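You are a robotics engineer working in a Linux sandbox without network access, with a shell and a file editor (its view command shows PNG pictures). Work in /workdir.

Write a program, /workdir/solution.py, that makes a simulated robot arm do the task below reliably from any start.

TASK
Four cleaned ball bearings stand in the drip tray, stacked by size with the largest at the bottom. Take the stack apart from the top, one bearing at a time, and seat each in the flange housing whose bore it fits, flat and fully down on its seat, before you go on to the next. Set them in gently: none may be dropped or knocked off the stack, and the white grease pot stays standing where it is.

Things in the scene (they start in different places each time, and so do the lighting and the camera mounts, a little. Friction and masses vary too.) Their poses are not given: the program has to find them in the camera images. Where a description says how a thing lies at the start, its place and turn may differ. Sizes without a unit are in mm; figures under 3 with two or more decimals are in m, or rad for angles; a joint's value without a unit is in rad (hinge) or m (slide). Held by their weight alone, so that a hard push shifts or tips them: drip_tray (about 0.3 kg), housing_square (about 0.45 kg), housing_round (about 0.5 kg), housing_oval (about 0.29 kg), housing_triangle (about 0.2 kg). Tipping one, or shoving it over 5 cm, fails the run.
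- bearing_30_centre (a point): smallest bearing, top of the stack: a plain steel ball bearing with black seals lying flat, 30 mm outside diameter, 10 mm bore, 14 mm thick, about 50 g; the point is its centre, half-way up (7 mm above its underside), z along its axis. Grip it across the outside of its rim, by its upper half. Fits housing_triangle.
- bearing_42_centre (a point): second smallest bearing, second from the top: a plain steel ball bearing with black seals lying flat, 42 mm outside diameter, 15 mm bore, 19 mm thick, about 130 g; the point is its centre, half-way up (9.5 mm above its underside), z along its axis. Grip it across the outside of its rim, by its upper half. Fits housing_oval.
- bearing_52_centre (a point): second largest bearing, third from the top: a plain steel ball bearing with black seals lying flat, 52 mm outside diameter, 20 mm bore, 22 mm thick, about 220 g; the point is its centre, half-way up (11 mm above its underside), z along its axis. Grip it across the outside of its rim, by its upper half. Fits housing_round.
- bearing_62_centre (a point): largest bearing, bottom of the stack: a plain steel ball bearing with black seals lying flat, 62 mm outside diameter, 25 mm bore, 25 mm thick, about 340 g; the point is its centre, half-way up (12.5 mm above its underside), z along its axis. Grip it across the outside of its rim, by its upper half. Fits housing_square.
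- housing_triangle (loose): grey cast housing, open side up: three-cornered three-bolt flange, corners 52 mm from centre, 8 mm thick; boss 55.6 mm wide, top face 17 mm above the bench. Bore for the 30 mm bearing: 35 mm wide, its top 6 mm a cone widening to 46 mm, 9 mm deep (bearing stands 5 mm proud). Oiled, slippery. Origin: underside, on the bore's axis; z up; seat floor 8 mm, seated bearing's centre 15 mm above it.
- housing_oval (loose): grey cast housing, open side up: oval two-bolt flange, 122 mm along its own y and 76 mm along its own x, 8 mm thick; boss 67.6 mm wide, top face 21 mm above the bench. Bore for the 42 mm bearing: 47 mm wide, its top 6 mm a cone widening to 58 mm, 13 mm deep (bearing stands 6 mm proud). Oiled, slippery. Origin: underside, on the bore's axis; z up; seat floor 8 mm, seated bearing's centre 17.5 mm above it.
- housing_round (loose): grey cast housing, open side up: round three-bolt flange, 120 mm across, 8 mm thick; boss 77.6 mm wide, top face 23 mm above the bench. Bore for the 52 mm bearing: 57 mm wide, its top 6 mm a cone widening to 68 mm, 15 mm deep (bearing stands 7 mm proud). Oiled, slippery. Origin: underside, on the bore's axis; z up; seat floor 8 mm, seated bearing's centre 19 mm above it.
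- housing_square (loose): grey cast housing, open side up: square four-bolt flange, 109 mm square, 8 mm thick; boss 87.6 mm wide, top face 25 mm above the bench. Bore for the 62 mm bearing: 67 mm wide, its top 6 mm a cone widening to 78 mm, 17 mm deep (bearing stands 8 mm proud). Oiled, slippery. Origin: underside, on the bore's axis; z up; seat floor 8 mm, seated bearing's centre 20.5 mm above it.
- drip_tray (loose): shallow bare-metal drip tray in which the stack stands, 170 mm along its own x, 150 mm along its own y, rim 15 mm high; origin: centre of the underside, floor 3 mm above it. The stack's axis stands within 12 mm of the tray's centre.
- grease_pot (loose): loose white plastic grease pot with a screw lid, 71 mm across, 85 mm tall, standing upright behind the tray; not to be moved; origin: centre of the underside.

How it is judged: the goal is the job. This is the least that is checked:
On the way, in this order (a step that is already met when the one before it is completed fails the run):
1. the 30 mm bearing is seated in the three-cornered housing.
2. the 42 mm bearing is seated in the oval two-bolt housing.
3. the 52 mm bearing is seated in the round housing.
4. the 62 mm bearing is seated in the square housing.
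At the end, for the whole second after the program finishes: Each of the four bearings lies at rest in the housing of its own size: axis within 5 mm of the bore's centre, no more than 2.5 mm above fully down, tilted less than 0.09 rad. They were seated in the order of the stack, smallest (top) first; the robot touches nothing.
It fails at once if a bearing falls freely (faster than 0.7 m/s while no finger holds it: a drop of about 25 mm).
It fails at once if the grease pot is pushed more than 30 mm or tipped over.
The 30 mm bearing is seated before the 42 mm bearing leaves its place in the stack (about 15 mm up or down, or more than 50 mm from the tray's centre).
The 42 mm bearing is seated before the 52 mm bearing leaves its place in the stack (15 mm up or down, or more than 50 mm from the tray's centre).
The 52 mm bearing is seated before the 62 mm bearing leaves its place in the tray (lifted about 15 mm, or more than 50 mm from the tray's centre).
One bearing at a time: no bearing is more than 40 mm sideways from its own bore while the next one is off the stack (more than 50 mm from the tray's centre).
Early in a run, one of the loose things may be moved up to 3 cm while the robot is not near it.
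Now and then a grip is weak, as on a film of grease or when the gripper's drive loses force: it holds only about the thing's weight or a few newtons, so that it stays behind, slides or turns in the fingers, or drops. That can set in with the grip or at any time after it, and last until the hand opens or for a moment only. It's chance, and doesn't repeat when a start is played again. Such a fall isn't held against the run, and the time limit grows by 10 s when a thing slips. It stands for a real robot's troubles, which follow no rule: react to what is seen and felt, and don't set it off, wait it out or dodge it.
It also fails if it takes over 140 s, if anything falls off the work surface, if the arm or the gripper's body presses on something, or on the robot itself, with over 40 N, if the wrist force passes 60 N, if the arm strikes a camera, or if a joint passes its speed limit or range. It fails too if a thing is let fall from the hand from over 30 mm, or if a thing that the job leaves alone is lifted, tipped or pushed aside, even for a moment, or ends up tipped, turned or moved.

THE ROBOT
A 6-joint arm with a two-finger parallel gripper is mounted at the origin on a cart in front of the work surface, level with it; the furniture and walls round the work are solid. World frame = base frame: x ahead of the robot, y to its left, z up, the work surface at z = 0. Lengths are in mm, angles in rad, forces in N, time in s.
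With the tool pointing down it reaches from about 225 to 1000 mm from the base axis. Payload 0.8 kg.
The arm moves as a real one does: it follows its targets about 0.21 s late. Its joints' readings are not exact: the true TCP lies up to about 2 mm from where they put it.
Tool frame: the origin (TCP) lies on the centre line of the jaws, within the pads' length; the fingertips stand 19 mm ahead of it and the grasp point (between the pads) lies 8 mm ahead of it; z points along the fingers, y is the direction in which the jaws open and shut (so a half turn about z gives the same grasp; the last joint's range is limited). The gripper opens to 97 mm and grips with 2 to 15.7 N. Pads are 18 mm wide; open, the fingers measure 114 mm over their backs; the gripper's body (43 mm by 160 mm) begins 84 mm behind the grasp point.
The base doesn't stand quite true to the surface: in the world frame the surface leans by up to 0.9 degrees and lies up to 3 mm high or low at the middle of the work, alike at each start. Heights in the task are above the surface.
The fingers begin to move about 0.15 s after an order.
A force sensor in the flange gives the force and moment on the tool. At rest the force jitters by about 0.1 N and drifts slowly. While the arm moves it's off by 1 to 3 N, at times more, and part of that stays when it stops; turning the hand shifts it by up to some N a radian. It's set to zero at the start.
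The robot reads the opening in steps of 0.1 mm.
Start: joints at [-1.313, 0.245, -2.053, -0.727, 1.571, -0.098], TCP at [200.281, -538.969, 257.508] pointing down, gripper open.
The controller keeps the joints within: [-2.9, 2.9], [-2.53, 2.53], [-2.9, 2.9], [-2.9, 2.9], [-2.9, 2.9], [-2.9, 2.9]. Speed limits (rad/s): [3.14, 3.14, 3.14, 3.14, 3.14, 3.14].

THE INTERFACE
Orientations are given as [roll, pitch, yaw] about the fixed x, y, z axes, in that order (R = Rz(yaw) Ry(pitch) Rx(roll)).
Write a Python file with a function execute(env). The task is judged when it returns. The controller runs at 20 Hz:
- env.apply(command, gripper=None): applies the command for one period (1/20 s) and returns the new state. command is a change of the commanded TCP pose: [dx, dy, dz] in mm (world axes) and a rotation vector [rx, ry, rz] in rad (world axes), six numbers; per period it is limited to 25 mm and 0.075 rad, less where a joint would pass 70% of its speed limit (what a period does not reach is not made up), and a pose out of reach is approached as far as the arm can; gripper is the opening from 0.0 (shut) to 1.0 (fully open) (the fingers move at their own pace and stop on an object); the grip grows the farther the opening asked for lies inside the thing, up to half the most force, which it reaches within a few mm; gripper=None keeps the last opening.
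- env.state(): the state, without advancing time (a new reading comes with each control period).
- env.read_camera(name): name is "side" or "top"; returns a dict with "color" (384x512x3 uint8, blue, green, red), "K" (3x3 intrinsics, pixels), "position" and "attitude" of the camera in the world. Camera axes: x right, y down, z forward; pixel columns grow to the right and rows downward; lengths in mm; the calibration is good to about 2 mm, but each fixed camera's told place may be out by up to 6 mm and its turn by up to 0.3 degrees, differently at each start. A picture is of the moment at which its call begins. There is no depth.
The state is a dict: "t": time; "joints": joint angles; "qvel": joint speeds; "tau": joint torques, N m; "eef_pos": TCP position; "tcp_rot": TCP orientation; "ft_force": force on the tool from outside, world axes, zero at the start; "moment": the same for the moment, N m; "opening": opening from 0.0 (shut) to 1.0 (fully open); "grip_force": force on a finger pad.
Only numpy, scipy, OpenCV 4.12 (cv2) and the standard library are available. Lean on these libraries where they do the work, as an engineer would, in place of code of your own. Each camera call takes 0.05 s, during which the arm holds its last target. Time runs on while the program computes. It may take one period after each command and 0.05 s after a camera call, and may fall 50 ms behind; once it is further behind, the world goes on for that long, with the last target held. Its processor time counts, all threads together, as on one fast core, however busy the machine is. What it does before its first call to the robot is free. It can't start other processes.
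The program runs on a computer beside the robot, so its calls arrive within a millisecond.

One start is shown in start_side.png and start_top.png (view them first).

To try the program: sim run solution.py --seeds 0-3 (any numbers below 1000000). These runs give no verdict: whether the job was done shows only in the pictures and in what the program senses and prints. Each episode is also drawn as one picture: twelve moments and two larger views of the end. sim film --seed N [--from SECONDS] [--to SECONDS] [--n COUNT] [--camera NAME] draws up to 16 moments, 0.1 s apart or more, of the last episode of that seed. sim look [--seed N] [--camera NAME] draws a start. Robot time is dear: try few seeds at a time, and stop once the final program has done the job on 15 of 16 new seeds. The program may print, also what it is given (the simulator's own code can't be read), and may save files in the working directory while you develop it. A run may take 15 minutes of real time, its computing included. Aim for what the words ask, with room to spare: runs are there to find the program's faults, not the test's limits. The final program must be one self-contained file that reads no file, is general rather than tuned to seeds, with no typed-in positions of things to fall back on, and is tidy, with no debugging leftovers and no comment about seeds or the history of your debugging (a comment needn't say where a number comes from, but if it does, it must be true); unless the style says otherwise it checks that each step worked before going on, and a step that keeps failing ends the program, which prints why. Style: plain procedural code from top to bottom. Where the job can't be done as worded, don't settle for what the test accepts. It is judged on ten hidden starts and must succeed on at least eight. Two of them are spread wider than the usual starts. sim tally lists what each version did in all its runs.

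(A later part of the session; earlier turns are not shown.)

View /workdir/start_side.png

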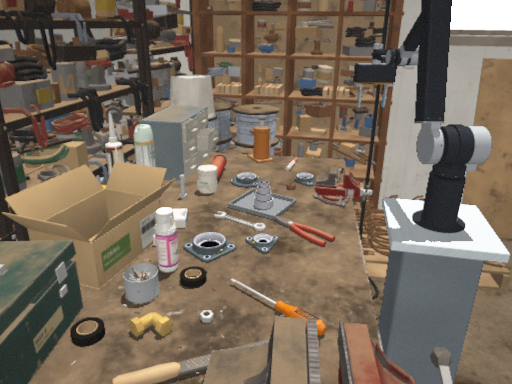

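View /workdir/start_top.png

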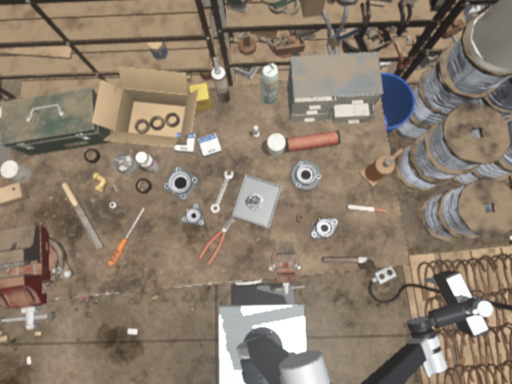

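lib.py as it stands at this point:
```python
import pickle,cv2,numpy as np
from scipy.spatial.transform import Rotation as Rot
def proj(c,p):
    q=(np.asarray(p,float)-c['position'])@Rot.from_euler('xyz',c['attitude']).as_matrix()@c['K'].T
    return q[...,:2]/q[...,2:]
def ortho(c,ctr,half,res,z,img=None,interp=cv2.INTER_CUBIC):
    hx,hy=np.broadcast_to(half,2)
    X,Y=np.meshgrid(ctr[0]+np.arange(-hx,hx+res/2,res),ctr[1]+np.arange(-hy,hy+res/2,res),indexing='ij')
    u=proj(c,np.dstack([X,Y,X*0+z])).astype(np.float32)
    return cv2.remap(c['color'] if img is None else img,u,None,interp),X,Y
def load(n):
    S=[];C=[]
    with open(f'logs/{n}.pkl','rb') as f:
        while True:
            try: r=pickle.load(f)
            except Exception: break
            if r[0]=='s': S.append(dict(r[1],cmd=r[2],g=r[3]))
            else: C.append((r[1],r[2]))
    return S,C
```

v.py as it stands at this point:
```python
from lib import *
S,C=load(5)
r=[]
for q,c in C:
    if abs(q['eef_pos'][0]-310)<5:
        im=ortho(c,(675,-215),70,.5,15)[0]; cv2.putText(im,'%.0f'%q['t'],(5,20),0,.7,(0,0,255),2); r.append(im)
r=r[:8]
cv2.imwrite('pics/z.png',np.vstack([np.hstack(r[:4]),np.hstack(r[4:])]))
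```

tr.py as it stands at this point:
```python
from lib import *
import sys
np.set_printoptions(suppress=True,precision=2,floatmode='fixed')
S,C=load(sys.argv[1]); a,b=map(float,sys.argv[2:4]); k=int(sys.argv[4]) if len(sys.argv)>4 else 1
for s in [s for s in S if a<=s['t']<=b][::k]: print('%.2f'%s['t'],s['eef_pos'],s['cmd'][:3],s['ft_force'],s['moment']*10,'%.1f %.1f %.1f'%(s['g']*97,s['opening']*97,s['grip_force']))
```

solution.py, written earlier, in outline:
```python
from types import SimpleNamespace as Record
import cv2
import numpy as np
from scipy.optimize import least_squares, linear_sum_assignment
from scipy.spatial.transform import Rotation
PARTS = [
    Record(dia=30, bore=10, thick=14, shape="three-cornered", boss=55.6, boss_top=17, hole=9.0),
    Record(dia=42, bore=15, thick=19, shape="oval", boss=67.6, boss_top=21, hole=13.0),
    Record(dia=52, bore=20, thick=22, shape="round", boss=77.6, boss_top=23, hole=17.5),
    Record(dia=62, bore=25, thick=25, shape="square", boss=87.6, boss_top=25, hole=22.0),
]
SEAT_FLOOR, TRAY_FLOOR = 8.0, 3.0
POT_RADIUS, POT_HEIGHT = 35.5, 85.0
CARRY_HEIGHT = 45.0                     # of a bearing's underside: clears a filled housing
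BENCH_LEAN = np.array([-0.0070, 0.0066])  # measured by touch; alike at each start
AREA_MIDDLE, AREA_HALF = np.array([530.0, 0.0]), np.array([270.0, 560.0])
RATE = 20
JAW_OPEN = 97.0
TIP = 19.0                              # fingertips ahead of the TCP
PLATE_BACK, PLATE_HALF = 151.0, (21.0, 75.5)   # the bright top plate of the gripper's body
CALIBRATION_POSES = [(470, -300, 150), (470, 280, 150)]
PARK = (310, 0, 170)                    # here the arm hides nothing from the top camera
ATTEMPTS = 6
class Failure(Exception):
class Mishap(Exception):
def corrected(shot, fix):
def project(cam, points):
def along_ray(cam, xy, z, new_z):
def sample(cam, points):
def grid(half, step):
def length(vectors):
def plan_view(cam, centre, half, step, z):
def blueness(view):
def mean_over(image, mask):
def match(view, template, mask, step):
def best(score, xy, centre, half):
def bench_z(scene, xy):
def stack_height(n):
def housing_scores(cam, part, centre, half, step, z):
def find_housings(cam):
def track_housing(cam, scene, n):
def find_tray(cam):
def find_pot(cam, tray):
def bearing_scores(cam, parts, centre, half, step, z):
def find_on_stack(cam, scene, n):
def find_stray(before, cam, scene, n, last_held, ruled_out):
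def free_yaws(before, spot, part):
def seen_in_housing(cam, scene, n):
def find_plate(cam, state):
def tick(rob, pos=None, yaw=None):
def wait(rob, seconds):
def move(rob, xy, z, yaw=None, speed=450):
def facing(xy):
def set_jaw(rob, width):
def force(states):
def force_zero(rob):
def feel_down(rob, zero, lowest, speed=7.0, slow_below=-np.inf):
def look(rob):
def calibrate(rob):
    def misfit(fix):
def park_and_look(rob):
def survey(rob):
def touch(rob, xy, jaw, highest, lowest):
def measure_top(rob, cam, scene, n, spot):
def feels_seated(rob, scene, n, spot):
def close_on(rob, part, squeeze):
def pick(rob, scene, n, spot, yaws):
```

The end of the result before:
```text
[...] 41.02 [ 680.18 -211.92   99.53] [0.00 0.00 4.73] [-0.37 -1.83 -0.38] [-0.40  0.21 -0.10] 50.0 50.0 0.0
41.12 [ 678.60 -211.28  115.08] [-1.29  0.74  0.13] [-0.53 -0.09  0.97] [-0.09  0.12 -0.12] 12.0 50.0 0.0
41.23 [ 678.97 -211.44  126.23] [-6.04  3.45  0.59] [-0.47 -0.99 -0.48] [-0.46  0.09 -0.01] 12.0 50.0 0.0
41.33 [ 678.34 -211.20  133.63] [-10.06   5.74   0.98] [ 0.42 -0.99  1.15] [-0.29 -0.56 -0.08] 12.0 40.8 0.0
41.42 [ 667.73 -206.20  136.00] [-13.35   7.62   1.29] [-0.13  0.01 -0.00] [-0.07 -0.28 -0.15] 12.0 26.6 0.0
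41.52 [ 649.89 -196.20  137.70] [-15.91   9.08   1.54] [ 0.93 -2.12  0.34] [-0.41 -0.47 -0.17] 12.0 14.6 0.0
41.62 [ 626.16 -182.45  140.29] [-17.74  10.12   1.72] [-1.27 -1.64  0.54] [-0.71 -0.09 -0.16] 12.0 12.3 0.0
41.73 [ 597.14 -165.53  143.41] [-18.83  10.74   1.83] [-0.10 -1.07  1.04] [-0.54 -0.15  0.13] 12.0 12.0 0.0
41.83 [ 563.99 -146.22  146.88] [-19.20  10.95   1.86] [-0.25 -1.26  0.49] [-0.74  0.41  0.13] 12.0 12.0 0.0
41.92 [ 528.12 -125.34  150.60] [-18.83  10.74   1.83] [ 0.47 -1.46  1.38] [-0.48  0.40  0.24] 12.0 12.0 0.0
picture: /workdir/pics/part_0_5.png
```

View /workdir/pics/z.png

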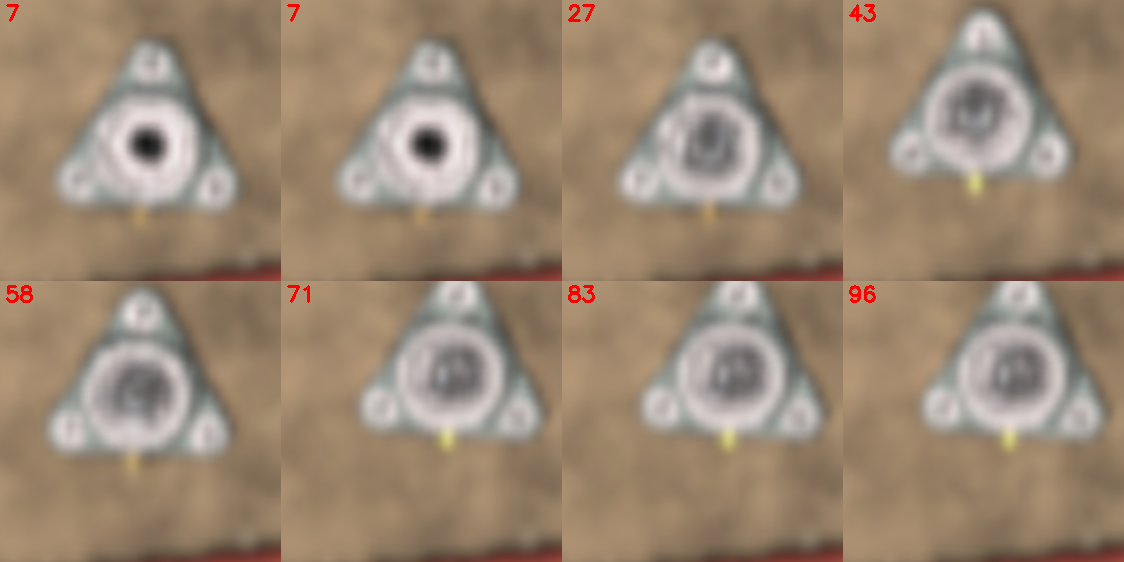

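```bash
cd /workdir; cat > tr2.py <<'E'
from lib import *
import sys
np.set_printoptions(suppress=True,precision=2,floatmode='fixed',linewidth=200)
S,C=load(sys.argv[1]); a,b=map(float,sys.argv[2:4]); k=int(sys.argv[4]) if len(sys.argv)>4 else 1
p=np.array([200.281,-538.969,257.508])
for s in S: p=p+s['cmd'][:3]; s['p']=p
T=[s for s in S if a<=s['t']<=b][::k]
for s in T: print('%.2f'%s['t'],s['p'],s['eef_pos']-s['p'],'%.2f'%s['eef_pos'][2],(s['joints']-T[0]['joints'])[1:4]*1000,s['tau'][1:4],'%.1f'%s['ft_force'][2],s['tcp_rot'][1].round(4)*1000)
E
python3 tr2.py 5 34.3 35.6 1; python3 tr2.py 5 35.6 40.6 2; echo; python3 tr2.py 5 7 14 3
```

```text
34.33 [ 682.23 -212.70   39.06] [-0.21  0.07  1.28] 40.34 [0.00 0.00 0.00] [-12.19   3.55  -2.34] 0.6 0.3
34.38 [ 682.23 -212.70   38.71] [-0.22  0.08  1.28] 39.98 [ 0.63 -0.00 -0.61] [-12.19   3.61  -2.34] 0.4 0.3
34.42 [ 682.23 -212.70   38.36] [-0.24  0.09  1.27] 39.63 [ 1.25 -0.01 -1.21] [-12.19   3.70  -2.33] -0.2 0.4
34.48 [ 682.23 -212.70   38.01] [-0.25  0.08  1.26] 39.27 [ 1.88  0.00 -1.82] [-12.20   3.78  -2.33] 0.0 0.4
34.52 [ 682.23 -212.70   37.66] [-0.26  0.09  1.25] 38.91 [ 2.51 -0.00 -2.42] [-12.21   3.87  -2.34] 0.1 0.4
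34.58 [ 682.23 -212.70   37.31] [-0.23  0.07  1.30] 38.61 [ 3.10  0.02 -3.16] [-12.09   3.96  -2.27] 1.9 0.2
34.62 [ 682.23 -212.70   36.96] [-0.01 -0.01  1.65] 38.61 [ 3.42  0.10 -4.50] [-10.49   4.06  -1.97] 3.0 -0.6
34.67 [ 682.23 -212.70   36.61] [ 0.10 -0.06  1.97] 38.58 [ 3.63  0.11 -5.34] [-9.53  4.13 -1.85] 4.2 -1.1
34.73 [ 682.23 -212.70   38.90] [ 0.24 -0.12 -0.33] 38.57 [ 3.87  0.17 -6.22] [-8.72  4.21 -1.65] 5.9 -1.6
34.77 [ 682.23 -212.70   38.90] [ 0.30 -0.14 -0.33] 38.56 [ 3.97  0.17 -6.68] [-9.88  4.22 -1.53] 6.2 -1.9
34.83 [ 682.23 -212.70   39.42] [ 0.30 -0.14 -0.86] 38.56 [ 3.97  0.17 -6.69] [-11.65   4.19  -1.36] 6.3 -1.9
34.88 [ 682.23 -212.70   40.66] [ 0.30 -0.14 -2.09] 38.56 [ 3.97  0.17 -6.69] [-13.37   4.17  -1.09] 6.1 -1.9
34.92 [ 682.23 -212.70   42.14] [ 0.30 -0.14 -3.57] 38.56 [ 3.97  0.17 -6.68] [-16.05   4.12  -0.73] 6.2 -1.9
34.98 [ 682.23 -212.70   43.38] [ 0.30 -0.15 -4.81] 38.57 [ 3.96  0.17 -6.69] [-19.74   4.09  -0.21] 6.3 -1.9
35.02 [ 682.23 -212.70   43.90] [ 0.29 -0.14 -5.34] 38.56 [ 3.95  0.21 -6.49] [-23.73   4.03   0.17] 6.4 -1.8
35.08 [ 682.23 -212.70   43.90] [ 0.26 -0.13 -5.35] 38.55 [ 3.91  0.32 -5.94] [-27.00   3.99   0.54] 7.4 -1.5
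35.12 [ 682.23 -212.70   43.90] [ 0.19 -0.10 -5.38] 38.52 [ 3.86  0.38 -5.36] [-28.46   3.98   0.81] 9.1 -1.1
35.17 [ 682.23 -212.70   43.90] [-0.06  0.00 -5.36] 38.54 [ 3.46  0.29 -3.75] [-27.85   3.95   0.46] 6.7 -0.2
35.23 [ 681.65 -212.35   43.25] [ 0.30 -0.26 -4.69] 38.56 [ 3.10  0.25 -2.26] [-28.46   3.92   0.29] 5.5 0.7
35.27 [ 681.08 -212.00   42.60] [ 0.78 -0.57 -4.04] 38.56 [ 2.96  0.23 -1.64] [-28.89   3.52   0.20] 5.1 1.1
35.33 [ 681.08 -212.00   42.60] [ 0.78 -0.57 -4.04] 38.56 [ 2.96  0.23 -1.61] [-28.81   2.81   0.01] 5.0 1.1
35.38 [ 681.08 -212.00   42.60] [ 0.78 -0.57 -4.04] 38.55 [ 2.96  0.23 -1.62] [-28.60   2.24  -0.28] 4.9 1.1
35.42 [ 681.08 -212.00   42.60] [ 0.78 -0.57 -4.05] 38.55 [ 2.97  0.23 -1.62] [-28.47   1.85  -0.53] 5.2 1.2
35.48 [ 681.08 -212.00   42.60] [ 0.78 -0.53 -4.05] 38.54 [ 2.96  0.22 -1.58] [-28.41   1.60  -0.72] 5.1 1.3
35.52 [ 681.08 -212.00   42.60] [ 0.80 -0.46 -4.06] 38.54 [ 2.96  0.20 -1.59] [-28.37   1.44  -0.86] 4.7 1.4
35.58 [ 681.08 -212.00   42.60] [ 0.80 -0.47 -4.05] 38.55 [ 2.96  0.22 -1.58] [-28.32   1.33  -0.95] 5.6 1.3
35.62 [ 681.08 -212.00   42.60] [ 0.79 -0.53 -4.04] 38.56 [0.00 0.00 0.00] [-28.31   1.26  -1.01] 5.6 1.2
35.73 [ 681.08 -212.00   42.60] [ 0.80 -0.53 -4.04] 38.56 [ 0.01  0.01 -0.01] [-28.31   1.19  -1.09] 6.1 1.2
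35.83 [ 681.08 -212.00   42.60] [ 0.80 -0.52 -4.04] 38.56 [ 0.01  0.01 -0.02] [-28.29   1.15  -1.11] 5.6 1.2
35.92 [ 681.08 -212.00   42.60] [ 0.80 -0.53 -4.04] 38.56 [ 0.00  0.01 -0.02] [-28.30   1.15  -1.12] 5.8 1.2
36.02 [ 681.08 -212.00   42.60] [ 0.80 -0.52 -4.03] 38.57 [-0.00  0.01 -0.01] [-28.30   1.15  -1.13] 5.6 1.2
36.12 [ 681.08 -212.00   42.60] [ 0.80 -0.53 -4.03] 38.57 [-0.00  0.02 -0.02] [-28.30   1.15  -1.15] 5.6 1.2
36.23 [ 681.08 -212.00   42.60] [ 0.81 -0.52 -4.03] 38.57 [-0.00  0.02 -0.02] [-28.29   1.15  -1.13] 5.7 1.2
36.33 [ 681.08 -212.00   42.60] [ 0.80 -0.53 -4.03] 38.56 [ 0.00  0.02 -0.01] [-28.30   1.14  -1.12] 5.9 1.2
36.42 [ 681.08 -212.00   42.60] [ 0.80 -0.52 -4.04] 38.56 [ 0.01  0.01 -0.01] [-28.30   1.13  -1.13] 5.9 1.2
36.52 [ 681.08 -212.00   42.25] [ 0.80 -0.52 -3.69] 38.56 [ 0.01  0.01 -0.02] [-28.26   1.14  -1.14] 5.6 1.2
36.62 [ 681.08 -212.00   41.55] [ 0.80 -0.52 -2.99] 38.56 [ 0.01  0.01 -0.01] [-27.03   1.16  -1.25] 6.0 1.2
36.73 [ 681.08 -212.00   40.85] [ 0.80 -0.53 -2.28] 38.56 [ 0.01  0.02 -0.02] [-24.96   1.17  -1.58] 5.7 1.2
36.83 [ 681.08 -212.00   40.15] [ 0.86 -0.53 -1.56] 38.59 [ 0.04 -0.05 -0.55] [-22.60   1.21  -1.67] 4.6 0.9
36.92 [ 681.08 -212.00   39.45] [ 0.88 -0.54 -0.85] 38.60 [ 0.06 -0.15 -0.92] [-24.68   0.60  -1.78] 4.1 0.7
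37.02 [ 681.08 -212.00   38.75] [ 0.77 -0.54 -0.15] 38.60 [ 0.01 -0.97 -2.69] [-25.21   0.35  -1.43] 5.3 -0.1
37.12 [ 681.08 -212.00   38.05] [ 0.78 -0.52  0.57] 38.62 [ 0.03 -1.28 -3.61] [-22.68   0.51  -1.53] 4.5 -0.5
37.23 [ 681.08 -212.00   37.35] [ 0.77 -0.53  1.28] 38.63 [ 0.04 -1.62 -4.55] [-20.92   0.54  -1.54] 4.7 -1.0
37.33 [ 681.08 -212.00   36.65] [ 0.75 -0.52  1.99] 38.64 [ 0.03 -2.06 -5.65] [-18.89   0.48  -1.49] 4.7 -1.5
37.42 [ 681.08 -212.00   35.95] [ 0.75 -0.52  2.71] 38.66 [ 0.03 -2.39 -6.59] [-15.91   0.56  -1.54] 4.7 -2.0
37.52 [ 681.08 -212.00   35.25] [ 0.73 -0.51  3.42] 38.67 [ 0.03 -2.77 -7.60] [-11.86   0.62  -1.57] 4.9 -2.4
37.62 [ 681.08 -212.00   34.55] [ 0.73 -0.51  4.14] 38.68 [ 0.04 -3.11 -8.55] [-6.99  0.78 -1.64] 4.4 -2.9
37.73 [ 681.08 -212.00   38.95] [ 1.06 -0.71 -0.32] 38.63 [  0.66  -3.04 -10.99] [-6.29  0.72 -1.16] 10.1 -4.5
37.83 [ 681.08 -212.00   39.47] [ 1.09 -0.73 -0.83] 38.64 [  0.71  -3.04 -11.25] [-14.56   0.59  -0.34] 9.7 -4.7
37.92 [ 681.08 -212.00   42.19] [ 1.07 -0.73 -3.56] 38.62 [  0.69  -3.01 -11.00] [-21.19   0.49   0.55] 10.2 -4.6
38.02 [ 681.08 -212.00   43.95] [ 0.81 -0.68 -5.36] 38.59 [ 0.38 -2.91 -9.04] [-26.83   0.39   1.00] 9.8 -3.5
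38.12 [ 681.08 -212.00   43.95] [-0.10 -0.26 -5.34] 38.60 [-1.02 -3.14 -2.95] [-29.63   0.31   0.02] 4.5 0.4
38.23 [ 681.08 -212.00   43.27] [-0.93  0.08 -4.68] 38.59 [-2.16 -3.86  0.88] [-32.20   1.30  -0.24] 2.1 3.0
38.33 [ 681.08 -212.00   42.60] [-2.05  0.53 -3.93] 38.66 [-3.74 -5.71  3.61] [-33.25   2.77  -0.73] -0.4 5.3
38.42 [ 681.08 -212.00   42.60] [-1.94  0.49 -3.19] 39.41 [-4.92 -5.95  3.62] [-33.46   3.10  -0.86] -0.5 4.6
38.52 [ 681.08 -212.00   42.60] [-1.70  0.40 -2.31] 40.29 [-6.14 -5.93  3.60] [-33.20   3.77  -1.02] -0.2 3.6
38.62 [ 681.08 -212.00   42.60] [-1.52  0.33 -1.64] 40.96 [-7.09 -5.93  3.61] [-33.13   4.44  -1.18] -0.2 2.9
38.73 [ 681.08 -212.00   42.60] [-1.41  0.28 -1.24] 41.36 [-7.66 -5.94  3.60] [-33.16   5.08  -1.33] -0.2 2.5
38.83 [ 681.08 -212.00   42.60] [-1.37  0.27 -1.05] 41.55 [-7.93 -5.94  3.62] [-33.21   5.75  -1.43] -0.5 2.3
38.92 [ 681.08 -212.00   42.60] [-1.34  0.26 -0.96] 41.64 [-8.06 -5.95  3.61] [-33.24   6.40  -1.56] -0.4 2.2
39.02 [ 681.08 -212.00   42.60] [-1.33  0.24 -0.92] 41.68 [-8.10 -5.94  3.60] [-33.26   7.07  -1.67] -0.4 2.1
39.12 [ 681.08 -212.00   42.60] [-1.33  0.25 -0.90] 41.70 [-8.14 -5.94  3.61] [-33.27   7.71  -1.79] -0.4 2.1
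39.23 [ 681.08 -212.00   42.60] [-1.33  0.25 -0.90] 41.70 [-8.14 -5.94  3.61] [-33.26   8.35  -1.92] -0.2 2.1
39.33 [ 681.08 -212.00   41.90] [-1.33  0.24 -0.20] 41.70 [-8.14 -5.94  3.61] [-33.20   9.02  -2.03] -0.4 2.1
39.42 [ 681.08 -212.00   40.50] [-1.33  0.25  1.20] 41.70 [-8.14 -5.95  3.60] [-30.61   9.72  -2.43] -0.2 2.1
39.52 [ 681.08 -212.00   39.10] [-1.00  0.11  2.87] 41.97 [-8.14 -5.95  1.74] [-25.53  10.43  -2.34] -0.3 0.7
39.62 [ 681.08 -212.00   37.70] [ 0.04 -0.31  5.06] 42.76 [-8.15 -4.70 -0.51] [-18.42   9.56  -2.33] -0.5 -2.0
39.73 [ 681.08 -212.00   36.30] [ 0.88 -0.64  7.11] 43.41 [-8.14 -3.87 -2.91] [-9.92  9.60 -2.33] 0.2 -4.4
39.83 [ 681.08 -212.00   34.90] [ 1.07 -0.72  7.19] 42.08 [-5.52 -3.39 -5.42] [-10.81   9.48  -2.31] -0.3 -4.7
39.92 [ 681.08 -212.00   34.10] [ 0.57 -0.52  4.91] 39.01 [-0.71 -3.39 -7.74] [-12.26   9.58  -2.35] 0.8 -2.8
40.02 [ 681.08 -212.00   38.99] [ 2.01 -1.14 -0.27] 38.72 [  1.72  -1.07 -11.96] [-8.57  7.23 -1.54] 7.6 -6.1000000000000005
40.12 [ 681.08 -212.00   39.33] [ 2.26 -1.23 -0.58] 38.75 [  1.99  -0.52 -12.12] [-16.43   7.49  -0.70] 6.4 -6.4
40.23 [ 681.08 -212.00   41.52] [ 2.22 -1.23 -2.80] 38.72 [  1.98  -0.48 -11.76] [-22.45   7.39   0.08] 7.1 -6.2
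40.33 [ 681.08 -212.00   44.46] [ 2.15 -1.24 -5.79] 38.67 [ 1.92  0.11 -9.69] [-29.74   6.46   0.43] 8.2 -5.2
40.42 [ 681.08 -212.00   46.64] [ 1.27 -0.80 -7.92] 38.73 [ 0.44  0.07 -3.11] [-33.88   6.36  -0.46] 1.6 -1.0
40.52 [ 681.08 -212.00   48.70] [ 0.85 -0.63 -8.17] 40.53 [-3.45  0.02  3.30] [-34.94   5.18  -0.67] -0.3 0.9

7.08 [310.67   0.24 169.88] [-0.63  0.05  0.11] 169.99 [0.00 0.00 0.00] [-14.03   1.60  -0.65] -0.2 -0.0
7.22 [319.98  -0.46 168.41] [-9.95  0.74  1.58] 169.99 [-0.01 -0.01 -0.01] [ 3.86  5.15 -1.41] -0.1 -0.0
7.38 [338.61  -1.85 165.49] [-25.17   1.50   2.86] 168.35 [14.14  6.40 -4.76] [10.87 10.20 -2.38] -0.2 2.9
7.53 [364.40  -3.78 161.44] [-35.55   0.94   4.86] 166.29 [ 54.29  35.85 -15.46] [ 9.19  9.81 -2.35] 0.7 2.8
7.67 [395.21  -6.08 156.60] [-43.66   1.01   6.42] 163.01 [108.85  80.93 -24.49] [ 7.17  9.82 -2.34] -0.5 3.1
7.83 [428.88  -8.60 151.30] [-48.85   1.05   7.49] 158.79 [170.63 139.68 -27.21] [ 4.95  9.76 -2.19] -0.8 3.0
7.97 [463.27 -11.17 145.90] [-50.23   0.77   8.63] 154.53 [233.93 208.58 -25.64] [ 2.87  9.60 -0.55] -0.1 -0.2
8.12 [496.22 -13.63 140.72] [-49.48   0.44   8.55] 149.27 [295.03 283.14 -11.83] [ 0.72  9.59 -0.60] -0.9 0.0
8.28 [525.60 -15.82 136.11] [-45.70  -0.10   7.98] 144.09 [351.36 358.55   7.29] [-1.32  9.47 -0.61] -0.6 0.0
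8.43 [549.24 -17.59 132.39] [-38.94  -0.82   6.88] 139.28 [400.77 429.47  28.80] [-3.33  9.29 -0.61] -1.9 0.0
8.57 [565.00 -18.77 129.92] [-29.21  -1.73   5.30] 135.21 [441.04 490.24  49.24] [-5.31  9.02 -0.61] 0.1 -0.0
8.72 [570.73 -19.20 129.02] [-16.51  -2.80   3.22] 132.23 [469.74 534.92  65.15] [-7.15  8.60 -0.65] -0.4 -0.0
8.88 [570.73 -19.20 119.81] [-6.79 -3.49 10.49] 130.30 [485.60 558.24  71.93] [-3.59  8.69 -0.81] 1.0 0.1
9.03 [570.73 -19.20 110.60] [-2.95 -2.24 12.59] 123.19 [505.44 565.68  61.35] [-3.88  8.74 -2.32] 0.7 -0.1
9.18 [570.73 -19.20 110.60] [-1.75 -0.85  3.18] 113.78 [527.30 566.13  42.25] [-9.45  9.20 -2.36] 0.7 -0.3
9.32 [570.73 -19.20 110.60] [-1.16 -0.11  0.23] 110.84 [534.57 566.15  34.31] [-7.44  9.72 -2.32] 1.0 -0.3
9.47 [570.73 -19.20 110.60] [-0.05  0.03  0.37] 110.97 [535.77 567.59  31.88] [-6.56  8.80 -2.32] 0.4 -0.0
9.62 [570.73 -19.20 110.60] [0.07 0.06 0.26] 110.86 [536.19 567.68  31.26] [-6.55  8.86 -2.32] 0.4 0.0
9.78 [570.73 -19.20 109.90] [0.08 0.06 0.83] 110.74 [536.47 567.67  30.98] [-6.29  8.77 -2.34] 0.5 0.0
9.93 [570.73 -19.20 108.85] [0.18 0.05 1.41] 110.26 [537.67 567.67  29.60] [-6.26  8.51 -2.32] 0.4 0.0
10.07 [570.73 -19.20 107.80] [0.33 0.03 1.58] 109.38 [539.81 567.68  27.30] [-6.44  8.05 -2.32] 0.1 0.1
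10.22 [570.73 -19.20 106.75] [0.51 0.00 1.70] 108.45 [542.13 567.68  24.70] [-6.50  7.44 -2.34] -0.2 0.1
10.38 [570.73 -19.20 105.70] [ 0.71 -0.03  1.82] 107.52 [544.46 567.69  22.02] [-6.53  6.68 -2.34] 0.0 0.1
10.53 [570.73 -19.20 104.65] [ 0.90 -0.05  1.94] 106.59 [546.80 567.69  19.33] [-6.55  5.78 -2.34] 0.1 0.2
10.68 [570.73 -19.20 103.60] [ 1.08 -0.08  2.04] 105.64 [549.15 567.67  16.63] [-6.58  4.71 -2.33] 0.2 0.2
10.82 [570.73 -19.20 102.55] [ 1.27 -0.10  2.15] 104.70 [551.52 567.69  13.95] [-6.61  3.51 -2.34] 0.6 0.2
10.97 [570.73 -19.20 101.50] [ 1.45 -0.13  2.25] 103.75 [553.87 567.69  11.27] [-6.64  2.16 -2.34] 0.5 0.3
11.12 [570.73 -19.20 100.45] [ 1.59 -0.15  2.33] 102.79 [556.24 567.60   8.52] [-6.62  1.16 -2.31] 0.1 0.3
11.28 [570.73 -19.20 102.21] [ 1.26 -0.10 -0.34] 101.88 [558.02 566.15   4.67] [-4.58  0.79 -1.83] 5.2 0.3
11.43 [570.73 -19.20 103.97] [ 1.33 -0.11 -2.09] 101.88 [558.15 566.17   4.23] [-10.79   0.81  -0.88] 5.7 0.4
11.57 [570.73 -19.20 107.21] [ 1.24 -0.09 -5.40] 101.82 [558.06 566.37   5.41] [-23.96   1.42   0.66] 8.2 0.3
11.72 [570.73 -19.20 107.21] [-0.12  0.08 -5.35] 101.86 [555.72 566.17  13.70] [-26.21   1.88  -0.18] 2.8 -0.3
11.88 [570.85 -19.20 105.91] [-0.84  0.17 -2.95] 102.97 [552.34 566.05  19.02] [-26.90   2.05  -0.65] 0.2 -0.5
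12.03 [570.85 -19.20 105.91] [-0.49  0.12 -1.51] 104.40 [549.81 566.05  19.03] [-27.09   2.19  -0.74] 0.2 -0.3
12.18 [570.85 -19.20 105.91] [-0.28  0.09 -0.66] 105.25 [548.30 566.05  19.05] [-27.03   2.32  -0.79] -0.2 -0.1
12.32 [570.85 -19.20 105.91] [-0.19  0.08 -0.26] 105.65 [547.60 566.05  19.04] [-27.07   2.44  -0.82] -0.2 -0.1
12.47 [570.85 -19.20 105.91] [-0.15  0.08 -0.12] 105.79 [547.35 566.05  19.03] [-27.12   2.56  -0.80] -0.2 -0.0
12.62 [570.85 -19.20 105.91] [-0.14  0.08 -0.09] 105.82 [547.30 566.06  19.04] [-27.15   2.68  -0.79] -0.2 -0.0
12.78 [570.85 -19.20 105.91] [-0.14  0.08 -0.09] 105.83 [547.29 566.05  19.05] [-27.14   2.80  -0.79] -0.1 -0.0
12.93 [570.85 -19.20 105.91] [-0.15  0.08 -0.08] 105.83 [547.28 566.04  19.05] [-27.14   2.93  -0.77] -0.0 -0.0
13.07 [570.85 -19.20 105.21] [-0.14  0.08  0.63] 105.84 [547.27 566.05  19.03] [-27.07   3.05  -0.76] -0.1 -0.0
13.22 [570.85 -19.20 103.11] [-0.14  0.08  2.72] 105.84 [547.28 566.05  19.03] [-20.98   2.90  -1.67] -0.2 -0.0
13.38 [570.85 -19.20 101.01] [ 0.51 -0.01  5.33] 106.34 [547.28 566.05  15.59] [-8.54  2.41 -2.32] -0.5 0.3
13.53 [570.85 -19.20  98.91] [ 1.24 -0.11  6.55] 105.46 [550.42 566.06   9.50] [-5.31  1.62 -2.34] -0.3 0.6
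13.68 [570.85 -19.20  97.41] [ 0.96 -0.07  4.17] 101.59 [558.49 565.61   3.69] [-6.81  1.50 -2.33] -0.0 0.3
13.82 [570.85 -19.20  97.41] [0.04 0.05 1.06] 98.48 [564.15 564.05  -0.38] [-7.61  1.70 -2.36] -0.4 0.0
13.97 [570.85 -19.20  97.41] [0.02 0.05 0.28] 97.70 [565.86 563.93  -1.96] [-7.05  1.58 -2.34] 0.3 0.0
```

```bash
cd /workdir; cat > v.py <<'E'
from lib import *
import solution as s,io,contextlib
np.set_printoptions(suppress=True,precision=2,linewidth=200)
prof={n:[] for n in range(4)}
for i in range(7):
    S,C=load(i)
    with contextlib.redirect_stdout(io.StringIO()):
        cams=[(q['t'],s.corrected(c,np.zeros(6))) for q,c in C]
        H=s.find_housings(cams[0][1])
    for n,p in enumerate(s.PARTS):
        o=[]
        for t,cam in cams[:7]:
            xy,sc=s.best(*s.housing_scores(cam,p,H[n],44,1,8),H[n],44)
            o.append((round(t,1),int(s.length(xy-H[n])) if sc>.8 else None))
        if any(b and b>3 for a,b in o): print(i,n,o)
    tr=[s.find_tray(c) for t,c in (cams[0],cams[4],cams[-1])]; print(i,'tray',*tr)
    w=[(round(q['t'],2),round(q['grip_force'],1),round(q['opening']*97,1)) for k,q in enumerate(S) if k>8 and all(z['opening']*97-z['g']*97>5 and z['g']==q['g'] for z in S[k-6:k+1]) and q['grip_force']<7 and abs(q['opening']-S[k-3]['opening'])<.01]
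    print('  weak',w[:3],w[-1:],len(w))
    if i!=5:
      cam=cams[-1][1]
      for n,p in enumerate(s.PARTS):
        z=8+p.thick; v,xy=s.plan_view(cam,H[n],80,1,z)
        r=s.length(s.grid(45,1)); t=np.where(r<p.dia/2,130.,220.); a=(2*r-p.bore)/(p.dia-p.bore); t[(a>0)&(a<1)]=230; t[(a>.3)&(a<.76)]=40; t[a<0]=40; t[r>p.boss/2]=130
        c,sc=s.best(s.match(v,t,r<p.boss/2+4,1),xy,H[n],35); R=s.length(xy-c); g=v.mean(2)
        prof[n].append([g[abs(R-k)<1].mean() for k in range(0,48,2)])
for n in prof: print(n,np.mean(prof[n],0).round().astype(int))
E
python3 v.py | sed 's/np.float64//g'; python3 tr.py 3 74.3 79.5 2 | cut -c1-24,46-70,90-
```

```text
0 1 [(0.4, 1), (2.3, 1), (4.8, None), (6.6, 16), (6.7, 16), (6.7, 16), (18.2, 16)]
0 tray [614.  28.] [614.  28.] [614.  28.]
  weak [] [] 0
1 0 [(0.4, 1), (2.3, 1), (4.8, 19), (6.6, 19), (6.7, 19), (6.7, 19), (18.1, 19)]
1 tray [570.  44.] [574.  44.] [574.  44.]
  weak [] [] 0
2 2 [(0.0, 1), (2.0, 28), (4.8, 28), (6.7, 28), (6.7, 28), (17.6, 28), (27.8, 28)]
2 tray [622.  88.] [622.  88.] [622.  88.]
  weak [] [] 0
3 0 [(0.0, 1), (2.0, 1), (4.8, 21), (6.7, 21), (6.7, 21), (17.3, 21), (28.4, None)]
3 tray [ 534. -100.] [ 534. -100.] [ 534. -100.]
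  weak [] [] 0
4 0 [(0.0, 0), (2.0, 0), (4.8, 17), (6.7, 17), (6.7, 17), (17.3, 17), (26.2, None)]
4 tray [518. -20.] [518. -16.] [522. -20.]
  weak [] [] 0
5 1 [(0.0, 1), (2.0, 25), (4.8, None), (6.7, 25), (6.7, 25), (17.4, 25), (27.3, 25)]
5 tray [574. -16.] [574. -16.] [574. -16.]
  weak [(54.38, 3.3, 29.5), (54.42, 3.3, 29.5), (54.48, 3.3, 29.5)] [(54.98, 3.2, 29.2)] 13
6 0 [(0.0, 1), (2.0, 1), (4.8, 20), (6.7, 20), (6.7, 20), (17.4, 20), (26.7, None)]
6 tray [658. -92.] [658. -92.] [658. -92.]
  weak [(18.65, 3.9, 29.4), (18.7, 3.9, 29.4), (18.75, 3.9, 29.4)] [(19.05, 3.9, 29.4)] 9
0 [120 122 125 124 120 123 136 156 172 183 191 194 188 170 149 134 129 131 133 134 134 133 132 129]
1 [ 77  90 115 145 158 149 128 114 122 144 161 168 172 180 188 188 174 152 131 120 118 121 125 126]
2 [ 38  47  67 102 138 164 167 145 113  97 110 140 164 173 173 175 183 186 178 161 144 136 137 143]
3 [ 29  32  40  61  94 133 168 184 173 139 102  88 106 144 172 182 177 171 175 182 184 173 156 140]
74.31 [ 581.58 -206.16  5   0.00] [ 0.13  0.12 -40.21] 50.5 61.3 7.8
74.41 [ 593.11 -230.48   0.00] [-0.93  0.14 -5.120] 50.5 61.3 7.8
74.51 [ 602.94 -251.60   0.00] [-1.27 -0.93 -4.471] 50.5 61.3 7.8
74.61 [ 610.23 -267.55  -1.55] [ 0.35 -1.33 -4.752] 50.5 61.3 7.8
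74.71 [ 614.37 -276.57  -4.40] [-0.37 -0.44 -4.197] 50.5 61.3 7.8
74.81 [ 615.64 -279.73  -1.55] [-1.00 -0.11 -3.343] 50.5 61.3 7.8
74.91 [ 615.41 -280.25  00] [-0.82  0.46 -5.09] [5 61.3 7.8
75.01 [ 615.61 -280.51  00] [-1.02  0.36 -4.57] [50.5 61.3 7.8
75.11 [ 616.20 -280.91  00] [-0.96  0.04 -4.89] [50.5 61.3 7.8
75.21 [ 616.62 -281.26  00] [-0.91  0.52 -4.50] [50.5 61.3 7.8
75.31 [ 616.75 -281.44  00] [-0.83  0.38 -4.66] [50.5 61.3 7.8
75.41 [ 616.76 -281.54  00] [-0.73  0.30 -4.49] [50.5 61.3 7.8
75.51 [ 616.74 -281.60  -0.50] [-0.92  0.50 -4.205] 50.5 61.3 7.8
75.61 [ 616.77 -281.66  -0.50] [-0.84  0.16 -4.424] 50.5 61.3 7.8
75.71 [ 616.80 -281.69  -0.50] [-1.12  0.68 -4.349] 50.5 61.3 7.8
75.81 [ 616.80 -281.70  -0.50] [-1.19  0.11 -4.174] 50.5 61.3 7.8
75.91 [ 616.80 -281.71  -0.50] [-1.06 -0.06 -4.323] 50.5 61.3 7.8
76.01 [ 616.83 -281.72  -0.50] [-1.41 -0.17 -4.193] 50.5 61.3 7.8
76.11 [ 616.85 -281.74  -0.50] [-1.49  0.15 -3.935] 50.5 61.3 7.8
76.21 [ 616.88 -281.76  -0.50] [-0.65  0.61 -4.2250.5 61.3 7.8
76.31 [ 616.90 -281.76  -0.50] [-0.47  0.69 -3.749] 50.5 61.3 7.8
76.41 [ 616.92 -281.77  -0.50] [-0.76  0.34 -4.0350.5 61.3 7.8
76.51 [ 616.93 -281.78  -0.50] [-1.09  0.64 -4.011] 50.5 61.3 7.8
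76.61 [ 616.94 -281.79  -0.50] [-1.26  1.17 -4.1550.5 61.3 7.8
76.71 [ 616.95 -281.80  -0.50] [-0.91  0.53 -3.981] 50.5 61.3 7.8
76.81 [ 616.96 -281.80  -0.50] [-0.79  0.46 -4.016] 50.5 61.3 7.8
76.91 [ 616.97 -281.80  -0.50] [-1.27  0.47 -4.322] 50.5 61.3 7.8
77.01 [ 616.97 -281.80  -0.50] [-0.78  0.69 -4.1250.5 61.3 7.8
77.11 [ 616.96 -281.80  -0.50] [-1.14  0.84 -3.848] 50.5 61.3 7.8
77.21 [ 616.96 -281.80  -0.50] [-0.98  0.56 -4.7050.5 61.3 7.8
77.31 [ 616.96 -281.79  -0.50] [-0.65  0.23 -4.437] 50.5 61.3 7.8
77.41 [ 616.95 -281.79  -0.50] [-1.21  0.19 -4.002] 50.5 61.3 7.8
77.51 [ 616.93 -281.78  -0.50] [-1.34  0.15 -4.282] 50.5 61.3 7.8
77.61 [ 616.92 -281.78  -0.50] [-1.28 -0.35 -4.095] 50.5 61.3 7.8
77.71 [ 616.91 -281.77  -0.50] [-1.64 -0.02 -4.777] 50.5 61.3 7.8
77.81 [ 617.10 -281.89  -0.25] [-1.51  0.34 -1.335] 50.5 61.3 7.8
77.91 [ 617.31 -282.03  00] [-1.92  0.57  0.08] [50.5 61.3 7.8
78.01 [ 617.32 -282.02  00] [-1.91  0.40  0.02] [50.5 61.3 7.8
78.11 [ 617.31 -282.03  00] [-1.81  0.30 -0.02] [70.0 61.3 7.8
78.21 [ 617.26 -281.99  00] [-1.20  0.15  1.05] [70.0 61.3 7.8
78.31 [ 616.93 -281.78  00] [-1.26 -0.36 -0.95] [70.0 68.1 0.0
78.41 [ 616.84 -281.73  00] [-1.43  0.09 -0.77] [70.0 69.7 0.0
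78.51 [ 616.77 -281.69  91] [-1.26 -0.24 -0.41] [70.0 70.0 0.0
78.61 [ 616.57 -281.58  47] [-1.45  0.24 -0.61] [70.0 70.0 0.0
78.71 [ 616.12 -281.33  28] [-1.17 -0.26 -0.76] [70.0 70.0 0.0
78.81 [ 616.31 -281.43  34] [-1.38 -0.27 -0.24] [70.0 70.0 0.0
78.91 [ 616.68 -281.63  37] [-1.15 -0.09 -0.70] [70.0 70.0 0.0
79.01 [ 616.62 -281.67  27] [-1.15 -0.36 -0.09] [70.0 70.0 0.0
79.11 [ 616.33 -281.53  94] [-1.41  0.39 -0.43] [70.0 70.0 0.0
79.21 [ 615.84 -281.25  38] [-0.84  0.37 -1.03] [70.0 70.0 0.0
79.31 [ 615.35 -280.97  60] [-1.34 -0.28 -1.07] [70.0 70.0 0.0
79.41 [ 615.78 -281.21  58] [-1.09  0.02 -0.20] [70.0 70.0 0.0
```

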